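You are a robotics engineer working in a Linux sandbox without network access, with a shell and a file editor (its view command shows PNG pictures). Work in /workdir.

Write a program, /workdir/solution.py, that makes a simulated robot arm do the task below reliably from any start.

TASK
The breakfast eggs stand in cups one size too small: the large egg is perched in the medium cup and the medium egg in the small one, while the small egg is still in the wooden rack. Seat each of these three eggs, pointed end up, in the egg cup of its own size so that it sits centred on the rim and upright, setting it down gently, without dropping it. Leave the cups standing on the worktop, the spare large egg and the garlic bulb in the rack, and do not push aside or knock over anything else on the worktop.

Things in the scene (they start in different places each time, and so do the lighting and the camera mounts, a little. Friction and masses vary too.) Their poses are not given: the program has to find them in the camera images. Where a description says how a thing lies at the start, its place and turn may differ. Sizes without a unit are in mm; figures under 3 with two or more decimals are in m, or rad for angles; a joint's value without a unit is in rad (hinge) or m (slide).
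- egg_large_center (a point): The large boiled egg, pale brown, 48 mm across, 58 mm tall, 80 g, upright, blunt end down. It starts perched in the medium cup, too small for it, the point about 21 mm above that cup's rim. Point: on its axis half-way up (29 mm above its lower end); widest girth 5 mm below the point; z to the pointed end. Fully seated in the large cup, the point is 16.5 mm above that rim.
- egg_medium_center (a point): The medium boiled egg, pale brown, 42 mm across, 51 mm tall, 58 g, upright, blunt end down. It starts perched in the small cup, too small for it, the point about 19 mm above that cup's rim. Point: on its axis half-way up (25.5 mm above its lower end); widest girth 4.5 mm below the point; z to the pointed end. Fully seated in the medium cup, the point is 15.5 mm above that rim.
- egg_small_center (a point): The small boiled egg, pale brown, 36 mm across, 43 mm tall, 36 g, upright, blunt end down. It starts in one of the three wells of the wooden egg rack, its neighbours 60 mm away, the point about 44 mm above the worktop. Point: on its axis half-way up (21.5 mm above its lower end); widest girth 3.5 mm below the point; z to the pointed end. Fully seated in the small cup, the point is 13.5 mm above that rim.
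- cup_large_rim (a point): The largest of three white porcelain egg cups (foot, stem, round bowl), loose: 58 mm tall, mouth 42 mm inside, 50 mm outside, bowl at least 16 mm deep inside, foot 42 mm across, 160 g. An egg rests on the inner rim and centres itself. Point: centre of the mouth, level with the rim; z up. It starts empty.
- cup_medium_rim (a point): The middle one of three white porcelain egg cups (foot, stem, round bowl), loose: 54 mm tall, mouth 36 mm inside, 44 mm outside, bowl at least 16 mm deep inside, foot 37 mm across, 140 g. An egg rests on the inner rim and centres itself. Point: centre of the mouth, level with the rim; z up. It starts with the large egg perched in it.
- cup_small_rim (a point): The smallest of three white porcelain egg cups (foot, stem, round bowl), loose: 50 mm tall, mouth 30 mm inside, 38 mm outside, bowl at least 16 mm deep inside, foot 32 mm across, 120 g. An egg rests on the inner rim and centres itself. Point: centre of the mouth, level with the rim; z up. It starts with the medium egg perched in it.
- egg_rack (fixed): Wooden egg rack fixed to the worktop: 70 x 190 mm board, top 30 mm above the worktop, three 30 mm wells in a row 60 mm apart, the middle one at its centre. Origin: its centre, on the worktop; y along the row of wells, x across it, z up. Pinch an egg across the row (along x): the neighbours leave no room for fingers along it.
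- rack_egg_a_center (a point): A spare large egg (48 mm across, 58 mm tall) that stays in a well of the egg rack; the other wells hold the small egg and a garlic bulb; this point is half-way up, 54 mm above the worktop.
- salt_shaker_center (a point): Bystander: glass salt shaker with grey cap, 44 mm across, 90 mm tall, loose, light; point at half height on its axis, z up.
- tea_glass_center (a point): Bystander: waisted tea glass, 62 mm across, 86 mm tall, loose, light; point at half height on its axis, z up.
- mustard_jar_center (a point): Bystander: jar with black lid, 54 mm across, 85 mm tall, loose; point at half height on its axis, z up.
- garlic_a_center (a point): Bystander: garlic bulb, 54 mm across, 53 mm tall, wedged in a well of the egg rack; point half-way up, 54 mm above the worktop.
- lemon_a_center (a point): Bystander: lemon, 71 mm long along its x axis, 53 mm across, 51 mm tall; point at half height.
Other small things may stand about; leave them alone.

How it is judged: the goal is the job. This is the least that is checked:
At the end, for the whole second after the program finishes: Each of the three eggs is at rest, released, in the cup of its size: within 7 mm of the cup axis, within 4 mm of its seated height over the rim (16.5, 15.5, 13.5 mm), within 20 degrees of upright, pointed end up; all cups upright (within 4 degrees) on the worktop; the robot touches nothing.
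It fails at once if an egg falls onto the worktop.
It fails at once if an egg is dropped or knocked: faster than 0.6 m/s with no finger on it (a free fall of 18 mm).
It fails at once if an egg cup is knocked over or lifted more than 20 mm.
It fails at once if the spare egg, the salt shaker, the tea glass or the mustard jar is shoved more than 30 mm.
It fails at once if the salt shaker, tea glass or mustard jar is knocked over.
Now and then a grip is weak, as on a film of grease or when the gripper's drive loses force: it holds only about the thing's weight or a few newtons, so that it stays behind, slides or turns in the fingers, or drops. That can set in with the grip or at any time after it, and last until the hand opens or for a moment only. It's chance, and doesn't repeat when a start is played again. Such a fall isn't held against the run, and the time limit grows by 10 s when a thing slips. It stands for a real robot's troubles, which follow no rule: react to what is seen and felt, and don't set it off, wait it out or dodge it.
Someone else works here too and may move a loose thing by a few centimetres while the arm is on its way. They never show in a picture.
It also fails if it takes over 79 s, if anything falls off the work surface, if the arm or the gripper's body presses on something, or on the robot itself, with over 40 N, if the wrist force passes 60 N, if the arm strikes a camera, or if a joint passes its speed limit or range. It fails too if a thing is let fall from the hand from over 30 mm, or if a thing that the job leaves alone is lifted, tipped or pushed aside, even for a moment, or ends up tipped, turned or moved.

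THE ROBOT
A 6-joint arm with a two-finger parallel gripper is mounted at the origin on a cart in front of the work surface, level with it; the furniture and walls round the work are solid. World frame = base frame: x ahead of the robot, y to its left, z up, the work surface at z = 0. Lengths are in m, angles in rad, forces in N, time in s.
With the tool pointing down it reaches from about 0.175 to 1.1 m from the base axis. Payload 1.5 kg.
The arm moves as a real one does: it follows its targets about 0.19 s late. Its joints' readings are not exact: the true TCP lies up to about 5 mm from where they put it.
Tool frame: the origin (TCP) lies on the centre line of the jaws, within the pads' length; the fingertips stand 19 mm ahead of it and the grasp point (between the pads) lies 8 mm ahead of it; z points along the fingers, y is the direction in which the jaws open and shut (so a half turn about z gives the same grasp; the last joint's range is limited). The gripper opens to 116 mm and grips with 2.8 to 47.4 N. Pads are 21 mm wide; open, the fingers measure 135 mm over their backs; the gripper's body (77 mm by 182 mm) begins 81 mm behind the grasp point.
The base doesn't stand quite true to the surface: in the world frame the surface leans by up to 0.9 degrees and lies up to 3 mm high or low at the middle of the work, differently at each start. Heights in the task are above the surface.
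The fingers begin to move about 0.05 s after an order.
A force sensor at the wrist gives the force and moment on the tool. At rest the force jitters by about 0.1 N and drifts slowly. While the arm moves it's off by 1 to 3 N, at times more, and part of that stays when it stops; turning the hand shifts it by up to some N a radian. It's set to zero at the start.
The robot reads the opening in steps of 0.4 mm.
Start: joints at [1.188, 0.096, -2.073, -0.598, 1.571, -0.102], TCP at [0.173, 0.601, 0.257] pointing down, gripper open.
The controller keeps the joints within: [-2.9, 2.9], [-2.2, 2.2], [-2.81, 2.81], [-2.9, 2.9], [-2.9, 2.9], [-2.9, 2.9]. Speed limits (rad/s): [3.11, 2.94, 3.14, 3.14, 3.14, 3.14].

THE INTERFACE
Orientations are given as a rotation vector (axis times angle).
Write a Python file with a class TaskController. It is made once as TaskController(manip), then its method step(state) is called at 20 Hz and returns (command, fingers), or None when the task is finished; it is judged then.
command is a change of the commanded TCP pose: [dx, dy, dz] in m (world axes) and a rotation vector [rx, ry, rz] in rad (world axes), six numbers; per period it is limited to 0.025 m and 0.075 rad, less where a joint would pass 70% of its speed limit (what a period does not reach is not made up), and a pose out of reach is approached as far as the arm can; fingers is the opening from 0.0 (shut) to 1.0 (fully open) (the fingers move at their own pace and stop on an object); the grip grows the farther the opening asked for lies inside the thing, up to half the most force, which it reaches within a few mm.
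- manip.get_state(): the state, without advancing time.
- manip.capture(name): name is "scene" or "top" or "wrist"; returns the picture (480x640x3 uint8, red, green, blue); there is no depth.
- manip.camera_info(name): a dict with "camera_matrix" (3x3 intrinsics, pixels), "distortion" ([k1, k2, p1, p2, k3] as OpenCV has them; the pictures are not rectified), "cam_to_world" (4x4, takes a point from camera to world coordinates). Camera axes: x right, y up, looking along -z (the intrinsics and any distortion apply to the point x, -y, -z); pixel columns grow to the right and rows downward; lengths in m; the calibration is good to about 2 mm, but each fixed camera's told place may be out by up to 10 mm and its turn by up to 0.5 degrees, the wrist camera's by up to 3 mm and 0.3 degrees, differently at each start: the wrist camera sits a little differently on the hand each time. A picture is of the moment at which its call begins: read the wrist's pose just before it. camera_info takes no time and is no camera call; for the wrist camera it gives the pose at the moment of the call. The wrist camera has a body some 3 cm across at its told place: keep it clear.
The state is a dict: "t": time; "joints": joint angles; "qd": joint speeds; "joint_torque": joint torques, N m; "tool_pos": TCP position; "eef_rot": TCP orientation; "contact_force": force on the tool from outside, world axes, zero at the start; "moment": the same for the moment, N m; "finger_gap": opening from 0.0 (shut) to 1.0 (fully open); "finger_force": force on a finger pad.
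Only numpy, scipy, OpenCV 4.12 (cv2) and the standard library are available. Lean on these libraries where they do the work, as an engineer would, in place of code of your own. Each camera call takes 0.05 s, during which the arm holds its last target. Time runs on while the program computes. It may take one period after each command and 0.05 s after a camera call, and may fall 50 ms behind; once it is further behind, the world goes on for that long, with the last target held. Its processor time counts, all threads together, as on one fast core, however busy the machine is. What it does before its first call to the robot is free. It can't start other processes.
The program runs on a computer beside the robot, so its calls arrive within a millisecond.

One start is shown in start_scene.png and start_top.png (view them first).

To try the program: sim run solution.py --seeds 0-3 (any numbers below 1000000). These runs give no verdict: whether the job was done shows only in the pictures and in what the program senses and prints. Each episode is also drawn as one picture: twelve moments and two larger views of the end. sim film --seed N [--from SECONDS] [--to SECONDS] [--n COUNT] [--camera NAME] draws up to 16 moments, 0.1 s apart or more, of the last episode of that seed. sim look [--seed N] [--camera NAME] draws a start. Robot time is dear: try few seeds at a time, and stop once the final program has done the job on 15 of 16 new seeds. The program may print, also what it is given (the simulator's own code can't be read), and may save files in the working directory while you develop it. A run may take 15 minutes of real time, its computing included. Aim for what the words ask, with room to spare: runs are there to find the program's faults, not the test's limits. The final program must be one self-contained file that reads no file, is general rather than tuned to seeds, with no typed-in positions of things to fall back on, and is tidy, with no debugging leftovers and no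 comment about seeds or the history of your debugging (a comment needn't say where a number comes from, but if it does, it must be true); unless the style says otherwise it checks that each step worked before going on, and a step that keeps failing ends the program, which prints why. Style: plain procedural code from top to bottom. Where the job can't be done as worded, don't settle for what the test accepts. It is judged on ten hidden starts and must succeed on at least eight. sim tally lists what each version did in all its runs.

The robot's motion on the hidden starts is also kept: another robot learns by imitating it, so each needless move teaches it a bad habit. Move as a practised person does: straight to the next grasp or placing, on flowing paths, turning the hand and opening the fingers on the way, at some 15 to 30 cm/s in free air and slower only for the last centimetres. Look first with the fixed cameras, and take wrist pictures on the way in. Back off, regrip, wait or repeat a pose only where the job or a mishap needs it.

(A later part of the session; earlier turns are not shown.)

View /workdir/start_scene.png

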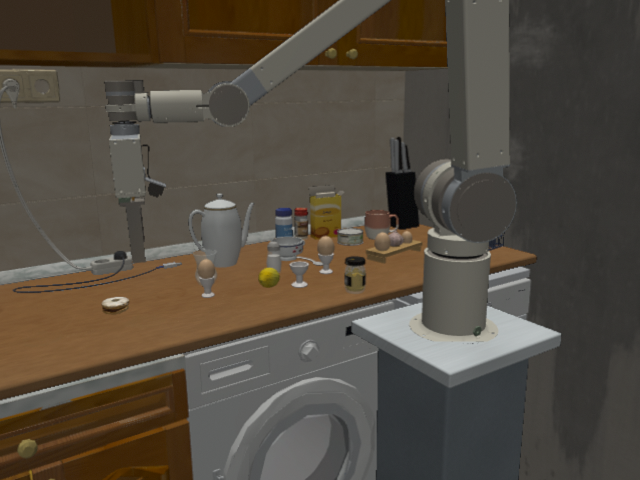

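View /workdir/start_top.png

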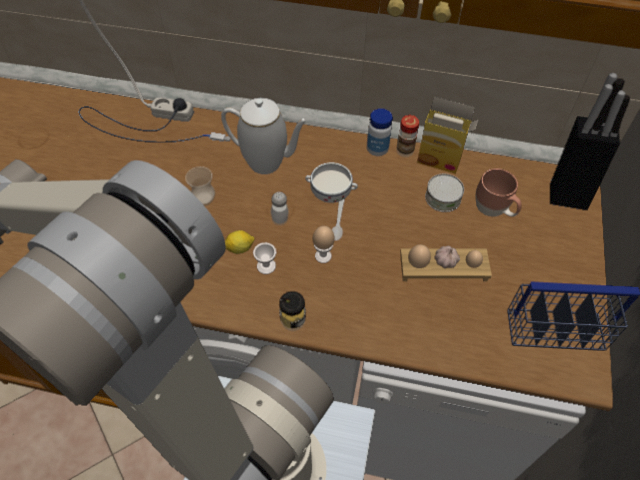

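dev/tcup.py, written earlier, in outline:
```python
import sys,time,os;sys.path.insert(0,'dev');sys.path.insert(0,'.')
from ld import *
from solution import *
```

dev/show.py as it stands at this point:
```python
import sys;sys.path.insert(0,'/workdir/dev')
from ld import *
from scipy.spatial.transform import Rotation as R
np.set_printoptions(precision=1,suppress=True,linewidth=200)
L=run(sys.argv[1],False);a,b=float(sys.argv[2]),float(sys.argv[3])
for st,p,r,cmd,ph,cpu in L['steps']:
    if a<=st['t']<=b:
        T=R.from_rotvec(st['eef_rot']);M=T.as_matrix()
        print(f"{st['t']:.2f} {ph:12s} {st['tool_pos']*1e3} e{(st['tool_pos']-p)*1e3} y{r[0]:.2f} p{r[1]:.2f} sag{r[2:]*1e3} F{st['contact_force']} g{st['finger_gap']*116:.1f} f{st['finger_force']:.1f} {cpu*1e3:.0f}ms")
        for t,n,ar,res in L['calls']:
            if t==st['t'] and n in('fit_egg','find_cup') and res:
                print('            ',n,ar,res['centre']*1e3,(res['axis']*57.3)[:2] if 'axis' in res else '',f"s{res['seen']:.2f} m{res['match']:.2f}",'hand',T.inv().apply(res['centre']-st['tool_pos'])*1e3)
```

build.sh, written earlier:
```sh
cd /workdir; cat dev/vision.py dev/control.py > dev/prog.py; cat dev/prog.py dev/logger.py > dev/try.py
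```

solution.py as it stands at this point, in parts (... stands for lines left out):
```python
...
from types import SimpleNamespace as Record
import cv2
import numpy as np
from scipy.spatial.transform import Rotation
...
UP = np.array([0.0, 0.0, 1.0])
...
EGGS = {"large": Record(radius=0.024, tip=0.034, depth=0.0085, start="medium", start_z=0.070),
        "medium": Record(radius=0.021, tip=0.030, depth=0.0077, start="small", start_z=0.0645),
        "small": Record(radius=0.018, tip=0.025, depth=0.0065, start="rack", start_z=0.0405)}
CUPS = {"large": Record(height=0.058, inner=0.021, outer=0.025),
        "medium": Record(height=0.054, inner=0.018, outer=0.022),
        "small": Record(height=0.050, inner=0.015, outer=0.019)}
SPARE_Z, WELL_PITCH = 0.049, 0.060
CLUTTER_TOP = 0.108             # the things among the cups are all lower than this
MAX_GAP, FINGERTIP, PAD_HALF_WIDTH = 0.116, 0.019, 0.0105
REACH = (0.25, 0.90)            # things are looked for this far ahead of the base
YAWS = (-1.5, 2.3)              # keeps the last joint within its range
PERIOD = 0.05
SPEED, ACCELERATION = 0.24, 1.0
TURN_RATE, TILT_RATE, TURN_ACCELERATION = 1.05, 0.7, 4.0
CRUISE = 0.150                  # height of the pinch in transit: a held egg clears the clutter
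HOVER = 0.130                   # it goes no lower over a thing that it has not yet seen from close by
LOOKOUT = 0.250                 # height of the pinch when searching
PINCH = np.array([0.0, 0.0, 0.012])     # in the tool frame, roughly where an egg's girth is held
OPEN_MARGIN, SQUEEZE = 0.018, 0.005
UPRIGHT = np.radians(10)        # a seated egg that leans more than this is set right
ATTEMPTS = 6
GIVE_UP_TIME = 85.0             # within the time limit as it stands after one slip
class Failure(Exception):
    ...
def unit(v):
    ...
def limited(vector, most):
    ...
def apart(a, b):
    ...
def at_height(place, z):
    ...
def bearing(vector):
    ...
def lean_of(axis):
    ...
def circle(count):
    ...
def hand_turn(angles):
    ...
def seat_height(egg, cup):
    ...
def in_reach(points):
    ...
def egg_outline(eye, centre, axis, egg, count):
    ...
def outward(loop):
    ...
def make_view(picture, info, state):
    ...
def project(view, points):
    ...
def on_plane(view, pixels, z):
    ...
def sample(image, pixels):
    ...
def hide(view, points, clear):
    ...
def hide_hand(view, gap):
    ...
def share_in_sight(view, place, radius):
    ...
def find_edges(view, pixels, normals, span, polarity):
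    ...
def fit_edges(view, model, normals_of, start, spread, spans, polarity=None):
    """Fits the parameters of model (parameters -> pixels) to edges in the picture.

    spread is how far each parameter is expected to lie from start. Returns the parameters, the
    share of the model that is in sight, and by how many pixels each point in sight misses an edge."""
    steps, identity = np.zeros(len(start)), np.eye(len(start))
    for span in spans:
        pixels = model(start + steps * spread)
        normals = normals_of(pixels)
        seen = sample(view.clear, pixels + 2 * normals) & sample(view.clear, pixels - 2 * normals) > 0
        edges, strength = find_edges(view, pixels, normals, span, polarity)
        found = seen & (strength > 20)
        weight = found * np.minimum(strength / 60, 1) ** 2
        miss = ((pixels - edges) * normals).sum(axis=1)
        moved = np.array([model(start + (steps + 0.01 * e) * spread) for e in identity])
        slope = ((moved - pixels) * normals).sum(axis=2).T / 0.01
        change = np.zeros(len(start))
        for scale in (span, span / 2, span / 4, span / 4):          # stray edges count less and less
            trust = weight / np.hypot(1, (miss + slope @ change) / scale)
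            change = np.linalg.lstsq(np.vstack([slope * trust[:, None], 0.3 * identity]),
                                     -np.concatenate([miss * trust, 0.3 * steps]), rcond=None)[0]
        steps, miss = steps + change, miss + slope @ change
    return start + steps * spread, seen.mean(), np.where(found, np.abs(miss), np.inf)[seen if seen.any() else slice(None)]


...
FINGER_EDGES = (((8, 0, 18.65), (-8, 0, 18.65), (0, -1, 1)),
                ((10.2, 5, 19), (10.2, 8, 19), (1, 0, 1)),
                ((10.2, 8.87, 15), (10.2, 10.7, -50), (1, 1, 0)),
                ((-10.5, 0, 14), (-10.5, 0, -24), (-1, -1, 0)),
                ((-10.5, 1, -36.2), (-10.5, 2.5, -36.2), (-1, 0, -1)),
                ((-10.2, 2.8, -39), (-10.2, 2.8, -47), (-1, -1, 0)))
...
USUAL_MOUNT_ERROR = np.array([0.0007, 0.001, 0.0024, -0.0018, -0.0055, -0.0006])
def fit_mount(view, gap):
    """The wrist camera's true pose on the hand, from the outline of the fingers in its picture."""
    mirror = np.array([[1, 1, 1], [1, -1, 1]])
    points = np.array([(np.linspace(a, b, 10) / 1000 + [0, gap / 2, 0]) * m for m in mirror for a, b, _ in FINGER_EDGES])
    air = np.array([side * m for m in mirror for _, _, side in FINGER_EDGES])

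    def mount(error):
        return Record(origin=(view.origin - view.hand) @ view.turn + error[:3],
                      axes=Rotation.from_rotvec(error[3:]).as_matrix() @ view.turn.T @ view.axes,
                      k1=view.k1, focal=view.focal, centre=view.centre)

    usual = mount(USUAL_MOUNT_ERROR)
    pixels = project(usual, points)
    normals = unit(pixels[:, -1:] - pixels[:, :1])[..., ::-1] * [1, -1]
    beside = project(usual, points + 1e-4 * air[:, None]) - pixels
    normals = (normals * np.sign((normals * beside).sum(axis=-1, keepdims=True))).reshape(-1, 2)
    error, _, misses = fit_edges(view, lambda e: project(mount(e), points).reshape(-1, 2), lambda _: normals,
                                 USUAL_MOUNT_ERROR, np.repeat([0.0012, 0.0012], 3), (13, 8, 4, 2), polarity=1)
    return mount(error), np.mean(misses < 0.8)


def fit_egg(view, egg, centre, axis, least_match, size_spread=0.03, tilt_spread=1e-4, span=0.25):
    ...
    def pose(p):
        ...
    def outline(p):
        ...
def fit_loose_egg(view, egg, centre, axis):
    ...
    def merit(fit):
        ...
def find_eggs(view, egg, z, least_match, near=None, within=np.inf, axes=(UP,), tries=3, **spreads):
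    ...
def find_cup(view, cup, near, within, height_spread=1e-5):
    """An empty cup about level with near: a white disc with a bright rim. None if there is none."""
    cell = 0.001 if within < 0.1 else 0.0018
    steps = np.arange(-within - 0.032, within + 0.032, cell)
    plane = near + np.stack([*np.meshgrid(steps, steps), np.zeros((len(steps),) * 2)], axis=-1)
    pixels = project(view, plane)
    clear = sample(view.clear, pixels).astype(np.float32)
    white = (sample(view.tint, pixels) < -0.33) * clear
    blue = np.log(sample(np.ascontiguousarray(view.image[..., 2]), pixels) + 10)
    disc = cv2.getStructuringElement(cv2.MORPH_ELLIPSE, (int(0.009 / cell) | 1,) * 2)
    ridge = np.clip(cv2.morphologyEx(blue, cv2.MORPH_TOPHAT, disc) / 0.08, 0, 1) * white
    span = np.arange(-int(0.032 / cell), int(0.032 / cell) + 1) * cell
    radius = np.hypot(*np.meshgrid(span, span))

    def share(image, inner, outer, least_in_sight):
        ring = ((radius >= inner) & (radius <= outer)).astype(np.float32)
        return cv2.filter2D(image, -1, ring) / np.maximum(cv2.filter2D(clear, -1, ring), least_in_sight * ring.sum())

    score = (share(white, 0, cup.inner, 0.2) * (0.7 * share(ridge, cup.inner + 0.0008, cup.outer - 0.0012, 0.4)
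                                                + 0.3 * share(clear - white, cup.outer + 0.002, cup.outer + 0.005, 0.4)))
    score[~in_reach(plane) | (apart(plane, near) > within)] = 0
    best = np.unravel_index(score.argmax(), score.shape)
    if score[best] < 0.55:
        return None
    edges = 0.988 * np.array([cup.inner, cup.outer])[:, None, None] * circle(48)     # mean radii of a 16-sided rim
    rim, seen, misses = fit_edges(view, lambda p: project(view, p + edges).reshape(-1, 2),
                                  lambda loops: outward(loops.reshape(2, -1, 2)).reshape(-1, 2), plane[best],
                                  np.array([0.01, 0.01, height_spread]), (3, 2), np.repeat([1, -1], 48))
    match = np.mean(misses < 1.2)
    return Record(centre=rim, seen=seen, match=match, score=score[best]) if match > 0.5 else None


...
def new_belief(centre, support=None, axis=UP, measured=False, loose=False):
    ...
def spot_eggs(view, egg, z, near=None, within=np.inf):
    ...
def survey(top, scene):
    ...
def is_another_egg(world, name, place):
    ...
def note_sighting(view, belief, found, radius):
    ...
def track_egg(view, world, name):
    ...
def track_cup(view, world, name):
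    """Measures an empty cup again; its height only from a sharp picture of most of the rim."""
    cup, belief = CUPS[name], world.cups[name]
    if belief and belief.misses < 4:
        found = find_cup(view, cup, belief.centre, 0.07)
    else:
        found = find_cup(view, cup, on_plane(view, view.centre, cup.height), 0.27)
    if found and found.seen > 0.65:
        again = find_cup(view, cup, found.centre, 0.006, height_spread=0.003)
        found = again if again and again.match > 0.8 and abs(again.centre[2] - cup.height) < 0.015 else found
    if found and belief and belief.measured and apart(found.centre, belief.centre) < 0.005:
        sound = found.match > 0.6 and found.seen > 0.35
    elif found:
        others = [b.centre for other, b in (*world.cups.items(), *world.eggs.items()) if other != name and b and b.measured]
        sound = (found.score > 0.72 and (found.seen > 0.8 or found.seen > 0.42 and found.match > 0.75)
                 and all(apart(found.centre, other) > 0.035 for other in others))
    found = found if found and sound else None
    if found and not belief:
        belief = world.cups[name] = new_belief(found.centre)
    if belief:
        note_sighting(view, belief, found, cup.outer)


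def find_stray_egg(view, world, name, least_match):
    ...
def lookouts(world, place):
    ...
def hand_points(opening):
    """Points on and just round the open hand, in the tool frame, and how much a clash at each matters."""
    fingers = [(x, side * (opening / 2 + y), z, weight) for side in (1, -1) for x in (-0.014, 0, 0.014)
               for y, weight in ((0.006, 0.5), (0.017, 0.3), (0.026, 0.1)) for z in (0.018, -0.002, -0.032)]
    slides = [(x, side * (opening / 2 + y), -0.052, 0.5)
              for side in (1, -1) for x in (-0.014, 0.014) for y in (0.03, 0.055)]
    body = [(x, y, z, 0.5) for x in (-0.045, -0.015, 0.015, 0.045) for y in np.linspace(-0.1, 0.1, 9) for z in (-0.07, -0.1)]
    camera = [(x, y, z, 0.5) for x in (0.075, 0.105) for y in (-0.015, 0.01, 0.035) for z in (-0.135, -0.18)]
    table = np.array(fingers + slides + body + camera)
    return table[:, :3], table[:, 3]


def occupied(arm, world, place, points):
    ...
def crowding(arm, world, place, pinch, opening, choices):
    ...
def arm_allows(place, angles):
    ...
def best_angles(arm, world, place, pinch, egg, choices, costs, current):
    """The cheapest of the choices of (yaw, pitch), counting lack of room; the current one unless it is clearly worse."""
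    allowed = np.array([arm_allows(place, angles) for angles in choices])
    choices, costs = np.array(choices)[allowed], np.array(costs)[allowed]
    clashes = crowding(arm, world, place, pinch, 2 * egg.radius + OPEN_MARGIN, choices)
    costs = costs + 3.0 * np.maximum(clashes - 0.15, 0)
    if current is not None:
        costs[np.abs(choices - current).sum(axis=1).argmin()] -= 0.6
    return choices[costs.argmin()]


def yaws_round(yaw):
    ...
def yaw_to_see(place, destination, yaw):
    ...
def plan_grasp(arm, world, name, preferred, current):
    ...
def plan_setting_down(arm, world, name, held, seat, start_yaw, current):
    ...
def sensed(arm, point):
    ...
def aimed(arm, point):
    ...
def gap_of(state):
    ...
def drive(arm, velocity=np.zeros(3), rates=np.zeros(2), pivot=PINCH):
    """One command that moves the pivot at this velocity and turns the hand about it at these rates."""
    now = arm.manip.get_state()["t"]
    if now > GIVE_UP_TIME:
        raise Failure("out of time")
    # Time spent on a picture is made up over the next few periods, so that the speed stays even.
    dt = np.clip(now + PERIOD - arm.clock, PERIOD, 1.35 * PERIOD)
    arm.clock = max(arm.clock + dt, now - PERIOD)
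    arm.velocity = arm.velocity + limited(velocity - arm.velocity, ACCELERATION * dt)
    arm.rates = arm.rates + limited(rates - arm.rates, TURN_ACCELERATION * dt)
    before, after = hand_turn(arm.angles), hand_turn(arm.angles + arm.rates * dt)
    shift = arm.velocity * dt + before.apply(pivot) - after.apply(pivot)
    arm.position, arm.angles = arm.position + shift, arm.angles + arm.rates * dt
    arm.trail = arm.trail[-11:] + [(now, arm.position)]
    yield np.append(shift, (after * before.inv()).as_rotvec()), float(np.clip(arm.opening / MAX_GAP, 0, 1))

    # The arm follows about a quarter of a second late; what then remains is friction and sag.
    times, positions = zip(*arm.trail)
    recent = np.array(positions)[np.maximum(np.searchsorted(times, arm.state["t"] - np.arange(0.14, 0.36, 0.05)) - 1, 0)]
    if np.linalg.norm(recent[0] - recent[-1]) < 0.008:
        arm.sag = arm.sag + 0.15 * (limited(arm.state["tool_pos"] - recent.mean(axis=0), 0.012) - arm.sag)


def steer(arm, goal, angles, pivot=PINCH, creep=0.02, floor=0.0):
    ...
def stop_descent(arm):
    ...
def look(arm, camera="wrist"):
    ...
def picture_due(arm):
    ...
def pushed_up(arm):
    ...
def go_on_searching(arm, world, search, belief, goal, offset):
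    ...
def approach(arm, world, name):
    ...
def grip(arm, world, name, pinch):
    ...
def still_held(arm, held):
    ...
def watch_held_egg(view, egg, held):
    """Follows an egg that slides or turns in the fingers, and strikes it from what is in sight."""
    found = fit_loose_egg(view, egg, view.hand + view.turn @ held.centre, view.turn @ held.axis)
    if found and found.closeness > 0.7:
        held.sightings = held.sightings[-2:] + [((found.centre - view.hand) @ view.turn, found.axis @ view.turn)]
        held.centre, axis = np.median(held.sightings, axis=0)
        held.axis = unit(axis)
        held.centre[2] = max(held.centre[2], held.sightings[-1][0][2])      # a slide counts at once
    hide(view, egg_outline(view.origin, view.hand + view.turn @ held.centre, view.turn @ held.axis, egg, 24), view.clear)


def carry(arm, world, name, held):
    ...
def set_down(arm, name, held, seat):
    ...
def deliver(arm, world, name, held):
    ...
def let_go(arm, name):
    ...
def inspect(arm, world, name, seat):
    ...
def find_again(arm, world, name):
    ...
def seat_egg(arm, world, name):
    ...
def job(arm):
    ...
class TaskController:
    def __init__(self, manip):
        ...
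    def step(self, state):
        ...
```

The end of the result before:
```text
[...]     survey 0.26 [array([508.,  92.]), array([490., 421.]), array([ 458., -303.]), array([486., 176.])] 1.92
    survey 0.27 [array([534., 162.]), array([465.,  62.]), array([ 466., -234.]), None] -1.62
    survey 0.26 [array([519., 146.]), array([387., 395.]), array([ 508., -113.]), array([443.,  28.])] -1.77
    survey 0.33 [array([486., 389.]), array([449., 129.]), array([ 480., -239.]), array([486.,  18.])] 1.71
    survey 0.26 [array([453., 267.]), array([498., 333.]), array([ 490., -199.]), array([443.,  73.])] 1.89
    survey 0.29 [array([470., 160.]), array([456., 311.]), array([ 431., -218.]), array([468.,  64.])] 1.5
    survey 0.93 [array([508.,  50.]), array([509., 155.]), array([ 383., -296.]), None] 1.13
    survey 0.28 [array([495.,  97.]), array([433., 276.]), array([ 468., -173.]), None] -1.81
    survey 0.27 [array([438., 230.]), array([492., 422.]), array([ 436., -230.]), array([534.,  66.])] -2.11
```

```bash
cd /workdir && ls data; cat > dev/prof.py <<'E'
import sys;sys.path.insert(0,'dev');sys.path.insert(0,'.')
from tcup import *
import cProfile,pstats
for key in ('80581','80383'):
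  L=run(key);V=[v for c,s,v in views(L['pics'][:3])]
  p=cProfile.Profile();p.enable();survey(V[0],V[1]);p.disable();pstats.Stats(p).sort_stats('tottime').print_stats(5)
E
python3 dev/prof.py | grep -v '^$'
```

```text
fly_77166_2.pkl
fly_78844_4.pkl
fly_79537_0.pkl
fly_79760_1.pkl
fly_80270_3.pkl
fly_80581_5.pkl
look
looks
pic_77166_0.pkl
pic_79760_0.pkl
pic_79760_100.pkl
pic_79760_50.pkl
pic_80270_0.pkl
pic_80270_50.pkl
r77154
r77166
r78062
r78528
r78844
r79602
r80383
r80581
r81173
r81306
run_77166.pkl
run_79760.pkl
run_80270.pkl
         128575 function calls (128549 primitive calls) in 0.383 seconds
   Ordered by: internal time
   List reduced from 212 to 5 due to restriction <5>
   ncalls  tottime  percall  cumtime  percall filename:lineno(function)
        6    0.062    0.010    0.062    0.010 {filter2D}
     4284    0.046    0.000    0.046    0.000 {method 'reduce' of 'numpy.ufunc' objects}
      649    0.042    0.000    0.089    0.000 /workdir/solution.py:97(egg_outline)
      690    0.029    0.000    0.039    0.000 /workdir/solution.py:138(project)
       17    0.019    0.001    0.020    0.001 /workdir/solution.py:145(on_plane)
         129065 function calls (129041 primitive calls) in 0.336 seconds
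   Ordered by: internal time
   List reduced from 220 to 5 due to restriction <5>
   ncalls  tottime  percall  cumtime  percall filename:lineno(function)
        6    0.079    0.013    0.079    0.013 {filter2D}
     4296    0.035    0.000    0.035    0.000 {method 'reduce' of 'numpy.ufunc' objects}
      649    0.028    0.000    0.074    0.000 /workdir/solution.py:97(egg_outline)
      696    0.024    0.000    0.032    0.000 /workdir/solution.py:138(project)
      104    0.013    0.000    0.033    0.000 /workdir/solution.py:178(find_edges)
```

```bash
cd /workdir && python3 - <<'E'
s=open('solution.py').read()
def rep(a,b):
    global s
    assert s.count(a)==1,a
    s=s.replace(a,b)
rep('''    return start + steps * spread, seen.mean(), np.where(found, np.abs(miss), np.inf)[seen if seen.any() else slice(None)]
''','''    misses = np.where(found, np.abs(miss), np.inf)
    return start + steps * spread, seen.mean(), misses[seen] if seen.any() else misses
''')
rep('''    points = np.array([(np.linspace(a, b, 10) / 1000 + [0, gap / 2, 0]) * m for m in mirror for a, b, _ in FINGER_EDGES])
''','''    points = np.array([(np.linspace(a, b, 10) / 1000 + [0, gap / 2, 0]) * m
                       for m in mirror for a, b, _ in FINGER_EDGES])
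''')
rep('''    score = (share(white, 0, cup.inner, 0.2) * (0.7 * share(ridge, cup.inner + 0.0008, cup.outer - 0.0012, 0.4)
                                                + 0.3 * share(clear - white, cup.outer + 0.002, cup.outer + 0.005, 0.4)))
''','''    bright_rim = share(ridge, cup.inner + 0.0008, cup.outer - 0.0012, 0.4)
    dark_around = share(clear - white, cup.outer + 0.002, cup.outer + 0.005, 0.4)
    score = share(white, 0, cup.inner, 0.2) * (0.7 * bright_rim + 0.3 * dark_around)
''')
rep('''        others = [b.centre for other, b in (*world.cups.items(), *world.eggs.items()) if other != name and b and b.measured]
''','''        others = [b.centre for other, b in (*world.cups.items(), *world.eggs.items())
                  if other != name and b and b.measured]
''')
rep('''    body = [(x, y, z, 0.5) for x in (-0.045, -0.015, 0.015, 0.045) for y in np.linspace(-0.1, 0.1, 9) for z in (-0.07, -0.1)]
''','''    body = [(x, y, z, 0.5)
            for x in np.linspace(-0.045, 0.045, 4) for y in np.linspace(-0.1, 0.1, 9) for z in (-0.07, -0.1)]
''')
rep('''"""The cheapest of the choices of (yaw, pitch), counting lack of room; the current one unless it is clearly worse."""''','''"""The cheapest choice of (yaw, pitch), counting lack of room; the current one unless it is clearly worse."""''')
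rep('''    recent = np.array(positions)[np.maximum(np.searchsorted(times, arm.state["t"] - np.arange(0.14, 0.36, 0.05)) - 1, 0)]
''','''    earlier = np.searchsorted(times, arm.state["t"] - np.arange(0.14, 0.36, 0.05)) - 1
    recent = np.array(positions)[np.maximum(earlier, 0)]
''')
rep('''    hide(view, egg_outline(view.origin, view.hand + view.turn @ held.centre, view.turn @ held.axis, egg, 24), view.clear)
''','''    outline = egg_outline(view.origin, view.hand + view.turn @ held.centre, view.turn @ held.axis, egg, 24)
    hide(view, outline, view.clear)
''')
open('solution.py','w').write(s)
E
sh dev/build.sh; sim run dev/try.py --seeds 226,257,213,283
```

```text
seed 226: ran (13.16 s, 0.21 s of it while the program computed)
  peaks (forces smoothed over 0.04 s; joint_speed as a share of its limit): {'wrist_N': 2.1, 'joint_speed': 0.23}; upsets: ['cup_large was moved 32 mm at 2.8 s']
  printed:
    log 79500
    Stopped: the large cup is not to be seen.
seed 257: ran (22.51 s, 0.21 s of it while the program computed)
  peaks (forces smoothed over 0.04 s; joint_speed as a share of its limit): {'wrist_N': 5.52, 'joint_speed': 0.49}; upsets: ['cup_large was moved 25 mm at 4.5 s']
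  printed:
    log 78531
    All three eggs are seated.
seed 213: ran (22.99 s, 0.24 s of it while the program computed)
  peaks (forces smoothed over 0.04 s; joint_speed as a share of its limit): {'wrist_N': 2.41, 'joint_speed': 0.48}
  printed:
    log 80438
    All three eggs are seated.
seed 283: ran (22.47 s, 0.28 s of it while the program computed)
  peaks (forces smoothed over 0.04 s; joint_speed as a share of its limit): {'wrist_N': 3.81, 'joint_speed': 0.25}; upsets: ['cup_large was moved 23 mm at 4.7 s']
  printed:
    log 80798
    All three eggs are seated.
seed 213 drawn, picture: /workdir/pics/film_35_213.png
seed 226 drawn, picture: /workdir/pics/film_35_226.png
seed 257 drawn, picture: /workdir/pics/film_35_257.png
seed 283 drawn, picture: /workdir/pics/film_35_283.png
4 run
```

```bash
cd /workdir && cat dev/pics.py; python3 dev/show.py 79500 0 13 | grep -e fit_egg -e find_cup | head -80; python3 dev/pics.py 79500 0 9
```

View /workdir/m.png

```text
import sys;sys.path.insert(0,'/workdir/dev')
from ld import *
P=[p for p in run(sys.argv[1])['pics'] if float(sys.argv[2])<=p[1]['t']<=float(sys.argv[3])]
P=[P[int(k)] for k in np.linspace(0,len(P)-1,min(12,len(P)))]
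crop=len(sys.argv)>4
ims=[]
for p in P:
    o=p[3][:,:,::-1].copy()
    if crop: o=cv2.resize(o[180:420,140:460],None,fx=2,fy=2)
    cv2.putText(o,'%s %.2f'%(p[0],p[1]['t']),(5,20),0,.7,(0,255,0),2);ims.append(o)
while len(ims)%3: ims.append(ims[0]*0)
cv2.imwrite('/workdir/m.png',np.vstack([np.hstack(ims[k:k+3]) for k in range(0,len(ims),3)]))
             fit_egg [0.55, 0.0225] [493.8 185.1  91.9] [ 0. -0.] s1.00 m0.77 hand [-310.1  423.6  165.2]
             fit_egg [0.55, 0.0225] [597.  124.3 -71.7] [ 0. -0.] s1.00 m0.59 hand [-339.7  539.5  328.9]
             fit_egg [0.55, 0.0225] [ 400.9 -274.2  109.9] [ 0. -0.] s1.00 m0.84 hand [-777.2  461.1  148. ]
             fit_egg [0.55, 0.0225] [457.4 202.4  88.2] [0. 0.] s1.00 m0.80 hand [-303.5  383.7  168.9]
             fit_egg [0.55, 0.0225] [ 320.1 -197.9   85.8] [0. 0.] s1.00 m0.73 hand [-726.1  362.3  171.9]
             fit_egg [0.55, 0.0225] [633.6 334.5  22.6] [-0. -0.] s1.00 m0.92 hand [-127.8  516.6  234.2]
             fit_egg [0.55, 0.018] [ 482.  -164.3  -15.2] [-0. -0.] s1.00 m0.72 hand [-648.9  508.6  272.8]
             fit_egg [0.55, 0.018] [ 270.6 -244.7  331.7] [ 0. -0.] s1.00 m0.84 hand [-785.1  327.6  -73.8]
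             find_cup [0.4] [521.2  31.   58. ]  s1.00 m0.89 hand [-450.5  492.4  199.3]
             fit_egg [0.88, 0.024] [499.2 193.5  70.7] [ 0. -0.] s0.83 m0.91 hand [ 89.  223.8 188.1]
             fit_egg [0.7, 0.024] [499.3 193.   70.3] [-0. -0.] s1.00 m0.91 hand [ 71.7 178.7 188.7]
             fit_egg [0.88, 0.021] [495.3 213.1 113.5] [ 0. -0.] s1.00 m0.91 hand [ 73.  158.1 145.5]
             fit_egg [0.7, 0.024] [499.2 192.8  70.1] [-0.  0.] s1.00 m0.91 hand [ 52.6 133.7 188.8]
             fit_egg [0.7, 0.024] [499.3 193.2  71.1] [ 0. -0.] s1.00 m0.89 hand [ 34.4  90.2 183.1]
             fit_egg [0.7, 0.024] [498.9 192.9  70.1] [ 0. -0.] s1.00 m0.91 hand [ 18.8  52.5 158.3]
             fit_egg [0.7, 0.024] [498.9 192.8  70.4] [ 0. -0.] s1.00 m0.84 hand [  5.4  21.5 123.5]
             fit_egg [0.7, 0.024] [499.1 192.8  71.2] [-0. -0.] s1.00 m0.91 hand [-0.6  5.3 82.6]
             fit_egg [0.7, 0.024] [499.1 192.8  71.4] [ 0. -0.] s1.00 m0.92 hand [-1.   1.7 48.1]
             fit_egg [0.7, 0.024] [498.9 192.7  71.3] [ 0. -0.] s1.00 m0.95 hand [-1.6  1.  28.7]
             fit_egg [0.75, 0.024] [499.1 192.8  71.6] [ 0.7 -0.2] s0.62 m1.00 hand [-0.2  0.  10.8]
             fit_egg [0.75, 0.024] [499.1 192.8  71.6] [ 0.7 -0.5] s0.62 m0.97 hand [-0.3 -0.  10.9]
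             fit_egg [0.75, 0.024] [492.9 192.1  68.1] [55.2  6. ] s0.72 m0.76 hand [-6.5 -0.8 14.4]
             fit_egg [0.75, 0.024] [498.3 192.5  72.6] [ 0.3 -0.2] s0.62 m0.97 hand [-0.3  0.  11. ]
             fit_egg [0.75, 0.024] [494.5 191.1  99.3] [ 2.  -0.2] s0.62 m0.97 hand [-0.   0.1 10.3]
             fit_egg [0.75, 0.024] [496.6 176.3 134. ] [ 0.5 -0.4] s0.62 m0.97 hand [-0.   0.1 10.6]
             fit_egg [0.75, 0.024] [506.1 138.9 151.3] [-0.5  0.4] s0.62 m1.00 hand [ 0.   0.  10.6]
             fit_egg [0.75, 0.024] [513.8  92.7 153.2] [-1.4 -0.5] s0.62 m1.00 hand [-0.1  0.  11.3]
             fit_egg [0.75, 0.024] [518.   53.7 151.8] [-0.7 -0.7] s0.62 m1.00 hand [-0.1 -0.  11.1]
             fit_egg [0.75, 0.024] [519.7  34.3 135.1] [-0.7 -0.9] s0.62 m0.97 hand [-0.2 -0.1 11.3]
             fit_egg [0.75, 0.024] [520.1  32.  129.6] [-0.7 -1.1] s0.62 m1.00 hand [-0.2 -0.1 11.3]
             find_cup [0.27] [396.8 165.6  58. ]  s0.42 m0.53 hand [ -87.4 -159.6   83.2]
             fit_egg [0.75, 0.024] [520.5  31.4 129.8] [-1. -1.] s0.62 m1.00 hand [-0.2 -0.1 11.4]
             fit_egg [0.75, 0.024] [511.   27.9 136.9] [-0.4 -1. ] s0.62 m1.00 hand [-0.2 -0.1 11.3]
             fit_egg [0.75, 0.024] [486.7  21.5 148.6] [-0.6 -0.8] s0.62 m1.00 hand [-0.2 -0.1 11.1]
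             fit_egg [0.75, 0.024] [476.1  18.9 150.3] [ 0.3 -0.4] s0.62 m0.97 hand [-0.  -0.  10.7]
             fit_egg [0.75, 0.024] [474.   18.5 149.8] [-0.8 -0.3] s0.62 m0.93 hand [-0.1  0.  11.1]
             fit_egg [0.75, 0.024] [472.1  18.6 150.7] [-0.7 -0.3] s0.62 m1.00 hand [-0.1  0.  11. ]
             fit_egg [0.75, 0.024] [465.8  19.3 169.2] [ 0.2 -0.4] s0.62 m1.00 hand [-0.1  0.  11. ]
             fit_egg [0.75, 0.024] [468.1  19.  208.6] [-0.8 -0.7] s0.62 m1.00 hand [-0.1 -0.  11.2]
             fit_egg [0.75, 0.024] [469.7  18.9 239.2] [ 0.3 -0.2] s0.62 m1.00 hand [ 0.   0.  10.7]
             fit_egg [0.75, 0.024] [470.9  18.8 246.7] [-0.5 -0.3] s0.62 m1.00 hand [-0.1  0.  11. ]
             fit_egg [0.75, 0.024] [472.1  18.6 249. ] [-0.7 -0.1] s0.62 m1.00 hand [-0.1  0.  11.1]
             fit_egg [0.75, 0.024] [474.3  22.3 252.1] [-0.4 -0.1] s0.62 m1.00 hand [-0.1  0.  11. ]
             fit_egg [0.75, 0.024] [479.2  56.6 254.3] [-0.3 -0.3] s0.62 m1.00 hand [-0.  -0.  10.8]
             fit_egg [0.75, 0.024] [485.5 102.6 253.9] [ 0.6 -0.2] s0.62 m0.97 hand [ 0.1 -0.  10.5]
             find_cup [0.27] [408.9 153.6  58. ]  s0.44 m0.62 hand [-61.7 -67.7 206.6]
             fit_egg [0.75, 0.024] [492.2 147.7 253.6] [-0.5 -0.7] s0.62 m0.93 hand [ 0.  -0.1 10.9]
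             fit_egg [0.75, 0.024] [497.3 179.  253.6] [-0.5 -0.2] s0.62 m0.97 hand [-0.   0.  10.9]
             fit_egg [0.75, 0.024] [498.8 189.8 251.9] [-0.6 -0.7] s0.62 m0.95 hand [-0.1 -0.1 11. ]
             fit_egg [0.75, 0.024] [499.1 192.1 250.7] [-1.5 -0.5] s0.62 m0.97 hand [-0.2 -0.  11.4]
             fit_egg [0.75, 0.024] [499.3 193.1 250.5] [-1.1 -0.6] s0.62 m0.97 hand [-0.1 -0.  11.2]
             fit_egg [0.75, 0.024] [499.4 193.4 250.6] [-1.  -0.6] s0.62 m0.97 hand [-0.1 -0.  11.2]
             fit_egg [0.75, 0.024] [499.5 193.3 250.3] [-1.5 -0.8] s0.62 m0.97 hand [-0.2 -0.  11.4]
             fit_egg [0.75, 0.024] [499.  169.8 252.3] [-1.5 -0.2] s0.64 m0.98 hand [-0.   0.1 11.1]
             fit_egg [0.75, 0.024] [493.2 124.2 253.2] [-0.8 -0.7] s0.62 m1.00 hand [-0.   0.  10.8]
             fit_egg [0.75, 0.024] [486.8  76.4 253.2] [-1.4 -0.4] s0.62 m1.00 hand [-0.1  0.  11.1]
             find_cup [0.27] [410.4 154.1  58. ]  s0.75 m0.54 hand [-57.1 -94.3 205.5]
             fit_egg [0.75, 0.024] [480.2  28.5 253.4] [-0.6 -0.3] s0.62 m1.00 hand [-0.   0.  10.9]
             fit_egg [0.75, 0.024] [473.5 -19.3 253.3] [-1.4 -0.2] s0.62 m1.00 hand [-0.1  0.  11. ]
             fit_egg [0.75, 0.024] [466.7 -67.2 253.2] [-1.3 -0.4] s0.62 m1.00 hand [-0.1 -0.  11. ]
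             fit_egg [0.75, 0.024] [ 457.8 -112.9  253. ] [-1.3 -0.2] s0.62 m1.00 hand [-0.1  0.  11. ]
             fit_egg [0.75, 0.024] [ 449.6 -145.2  249.4] [-1.3 -0.2] s0.62 m0.90 hand [-0.1  0.  11.1]
             fit_egg [0.75, 0.024] [ 449.1 -158.8  250.1] [-1.7 -0.2] s0.62 m0.95 hand [-0.1  0.  11.3]
```

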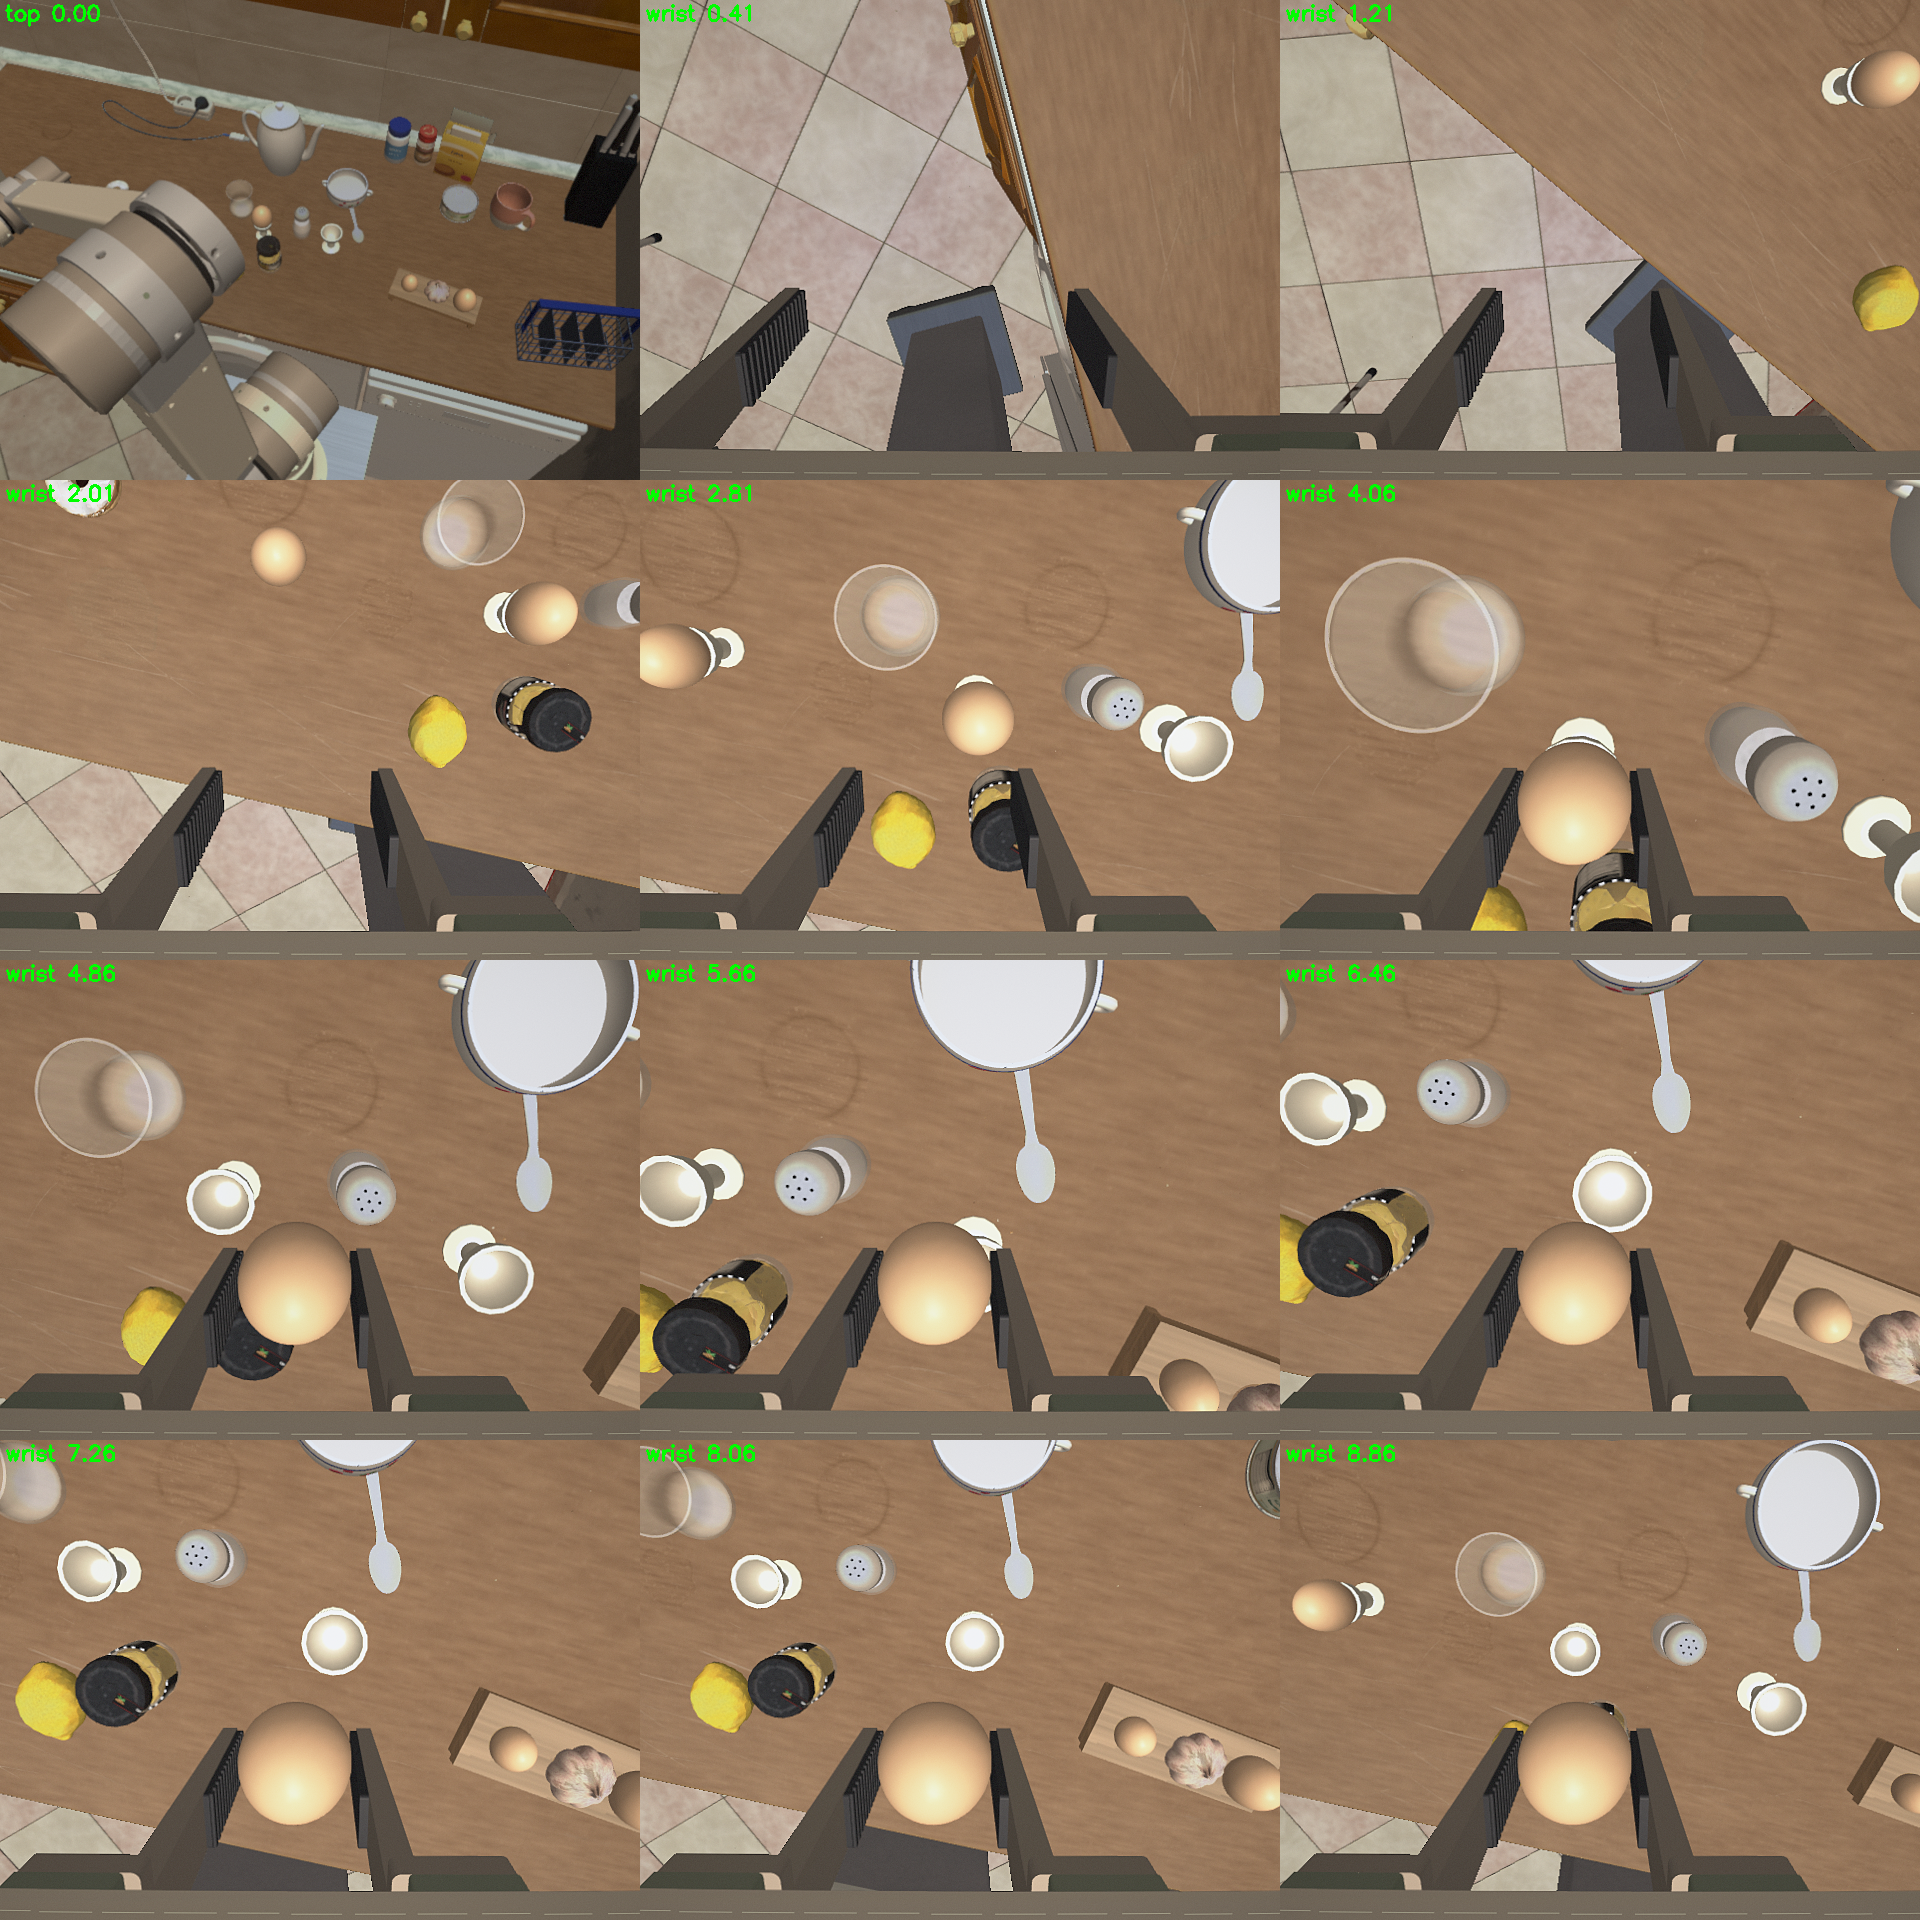

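```bash
cd /workdir && cat > dev/t9.py <<'E'
import sys;sys.path.insert(0,'dev');sys.path.insert(0,'.')
from tcup import *
L=run('79500')
for c,s,v in views(L['pics']):
    if c=='wrist' and 6.4<s['t']<6.5:
        print(v.tint[232,290:380:3].round(2));print(v.tint[300,240:350:8].round(2))
E
python3 dev/t9.py; python3 dev/tcup.py | grep true | cut -c1-420 > data/cup0.txt
python3 - <<'E'
s=open('solution.py').read()
def rep(a,b):
    global s
    assert s.count(a)==1,a
    s=s.replace(a,b)
rep('''    white = (sample(view.tint, pixels) < -0.33) * clear
''','''    tint = sample(view.tint, pixels)
    white, creamy = (tint < -0.33) * clear, (tint < -0.15) * clear      # a warm light tints the bowl
''')
rep("score = share(white, 0, cup.inner, 0.2)","score = share(creamy, 0, cup.inner, 0.2)")
open('solution.py','w').write(s)
E
cat data/cup0.txt; echo; python3 dev/tcup.py | grep true| cut -c1-620
```

```text
[ 0.03 -0.46 -0.54 -0.32 -0.3  -0.31 -0.33 -0.35 -0.39 -0.44 -0.53 -0.55 -0.54 -0.54 -0.54 -0.54 -0.54 -0.54 -0.48 -0.37 -0.33 -0.31 -0.3  -0.31 -0.31 -0.33 -0.54 -0.46
  0.01 -0.01]
[-0.45 -0.03 -0.03 -0.02 -0.02 -0.02 -0.02 -0.02 -0.02 -0.02 -0.03 -0.03 -0.03 -0.03]
77154 true 12 [0.83 0.9  1.   0.93 0.99 1.  ] miss 0 [('wrist', 13.5, [366.0, 140.0], 0.65, 0.77, 0.41)]
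77166 true 13 [0.81 0.9  0.76 0.99 0.96 1.  ] miss 0 []
78062 true 9 [0.83 0.91 0.35 0.95 0.99 0.92] miss 0 [('wrist', 8.4, [543.0, 165.0], 0.68, 0.53, 0.62)]
78528 true 14 [0.84 0.88 1.   0.9  0.95 1.  ] miss 0 []
78531 true 1 [0.82 0.95 1.   0.82 0.95 1.  ] miss 0 []
78844 true 1 [0.82 0.9  1.   0.82 0.9  1.  ] miss 0 []
79500 true 1 [0.83 0.89 1.   0.83 0.89 1.  ] miss 5 []
79602 true 5 [0.71 0.81 0.44 0.8  0.89 0.75] miss 0 [('wrist', 8.5, [460.0, 266.0], 0.74, 0.51, 0.7), ('wrist', 8.9, [456.0, 272.0], 0.76, 0.61, 0.4)]
80383 true 8 [0.76 0.74 1.   0.93 0.94 1.  ] miss 0 []
80438 true 1 [0.83 0.91 1.   0.83 0.91 1.  ] miss 0 [('wrist', 8.3, [420.0, 318.0], 0.64, 0.58, 0.34), ('wrist', 8.5, [424.0, 113.0], 0.68, 0.55, 0.4)]
80581 true 8 [0.76 0.82 0.47 0.93 0.95 1.  ] miss 0 [('wrist', 9.0, [549.0, 308.0], 0.65, 0.54, 0.39)]
80798 true 1 [0.72 0.91 1.   0.72 0.91 1.  ] miss 0 []
81173 true 10 [0.69 0.54 0.86 0.82 0.65 1.  ] miss 0 []
81306 true 5 [0.74 0.81 0.72 0.8  0.9  1.  ] miss 0 [('wrist', 8.8, [538.0, 243.0], 0.67, 0.52, 0.64), ('wrist', 9.4, [546.0, 296.0], 0.85, 0.62, 0.35)]

77154 true 12 [0.83 0.9  1.   0.93 0.99 1.  ] miss 0 [('wrist', 1.2, [494.0, 353.0], 0.66, 0.6, 0.52), ('wrist', 13.5, [366.0, 140.0], 0.69, 0.77, 0.41)]
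77166 true 16 [0.68 0.66 0.46 0.93 0.94 1.  ] miss 0 []
78062 true 9 [0.83 0.91 0.35 0.95 0.99 0.92] miss 0 []
78528 true 14 [0.84 0.88 1.   0.9  0.95 1.  ] miss 0 []
78531 true 2 [0.73 0.72 0.52 0.78 0.83 0.76] miss 0 []
78844 true 1 [0.82 0.9  1.   0.82 0.9  1.  ] miss 0 []
79500 true 6 [0.79 0.82 0.42 0.9  0.92 1.  ] miss 0 []
79602 true 6 [0.71 0.81 0.34 0.8  0.89 0.71] miss 0 [('wrist', 8.9, [456.0, 272.0], 0.76, 0.61, 0.4)]
80383 true 9 [0.68 0.6  0.71 0.92 0.93 1.  ] miss 0 []
80438 true 1 [0.83 0.91 1.   0.83 0.91 1.  ] miss 0 [('wrist', 8.5, [424.0, 113.0], 0.73, 0.55, 0.4)]
80581 true 8 [0.76 0.82 0.47 0.93 0.95 1.  ] miss 0 [('wrist', 9.0, [549.0, 308.0], 0.65, 0.54, 0.39)]
80798 true 1 [0.72 0.91 1.   0.72 0.91 1.  ] miss 0 []
81173 true 10 [0.69 0.54 0.86 0.82 0.65 1.  ] miss 0 []
81306 true 6 [0.74 0.8  0.48 0.78 0.9  0.88] miss 0 [('wrist', 8.8, [538.0, 243.0], 0.69, 0.52, 0.64), ('wrist', 9.4, [546.0, 296.0], 0.85, 0.62, 0.35)]
```

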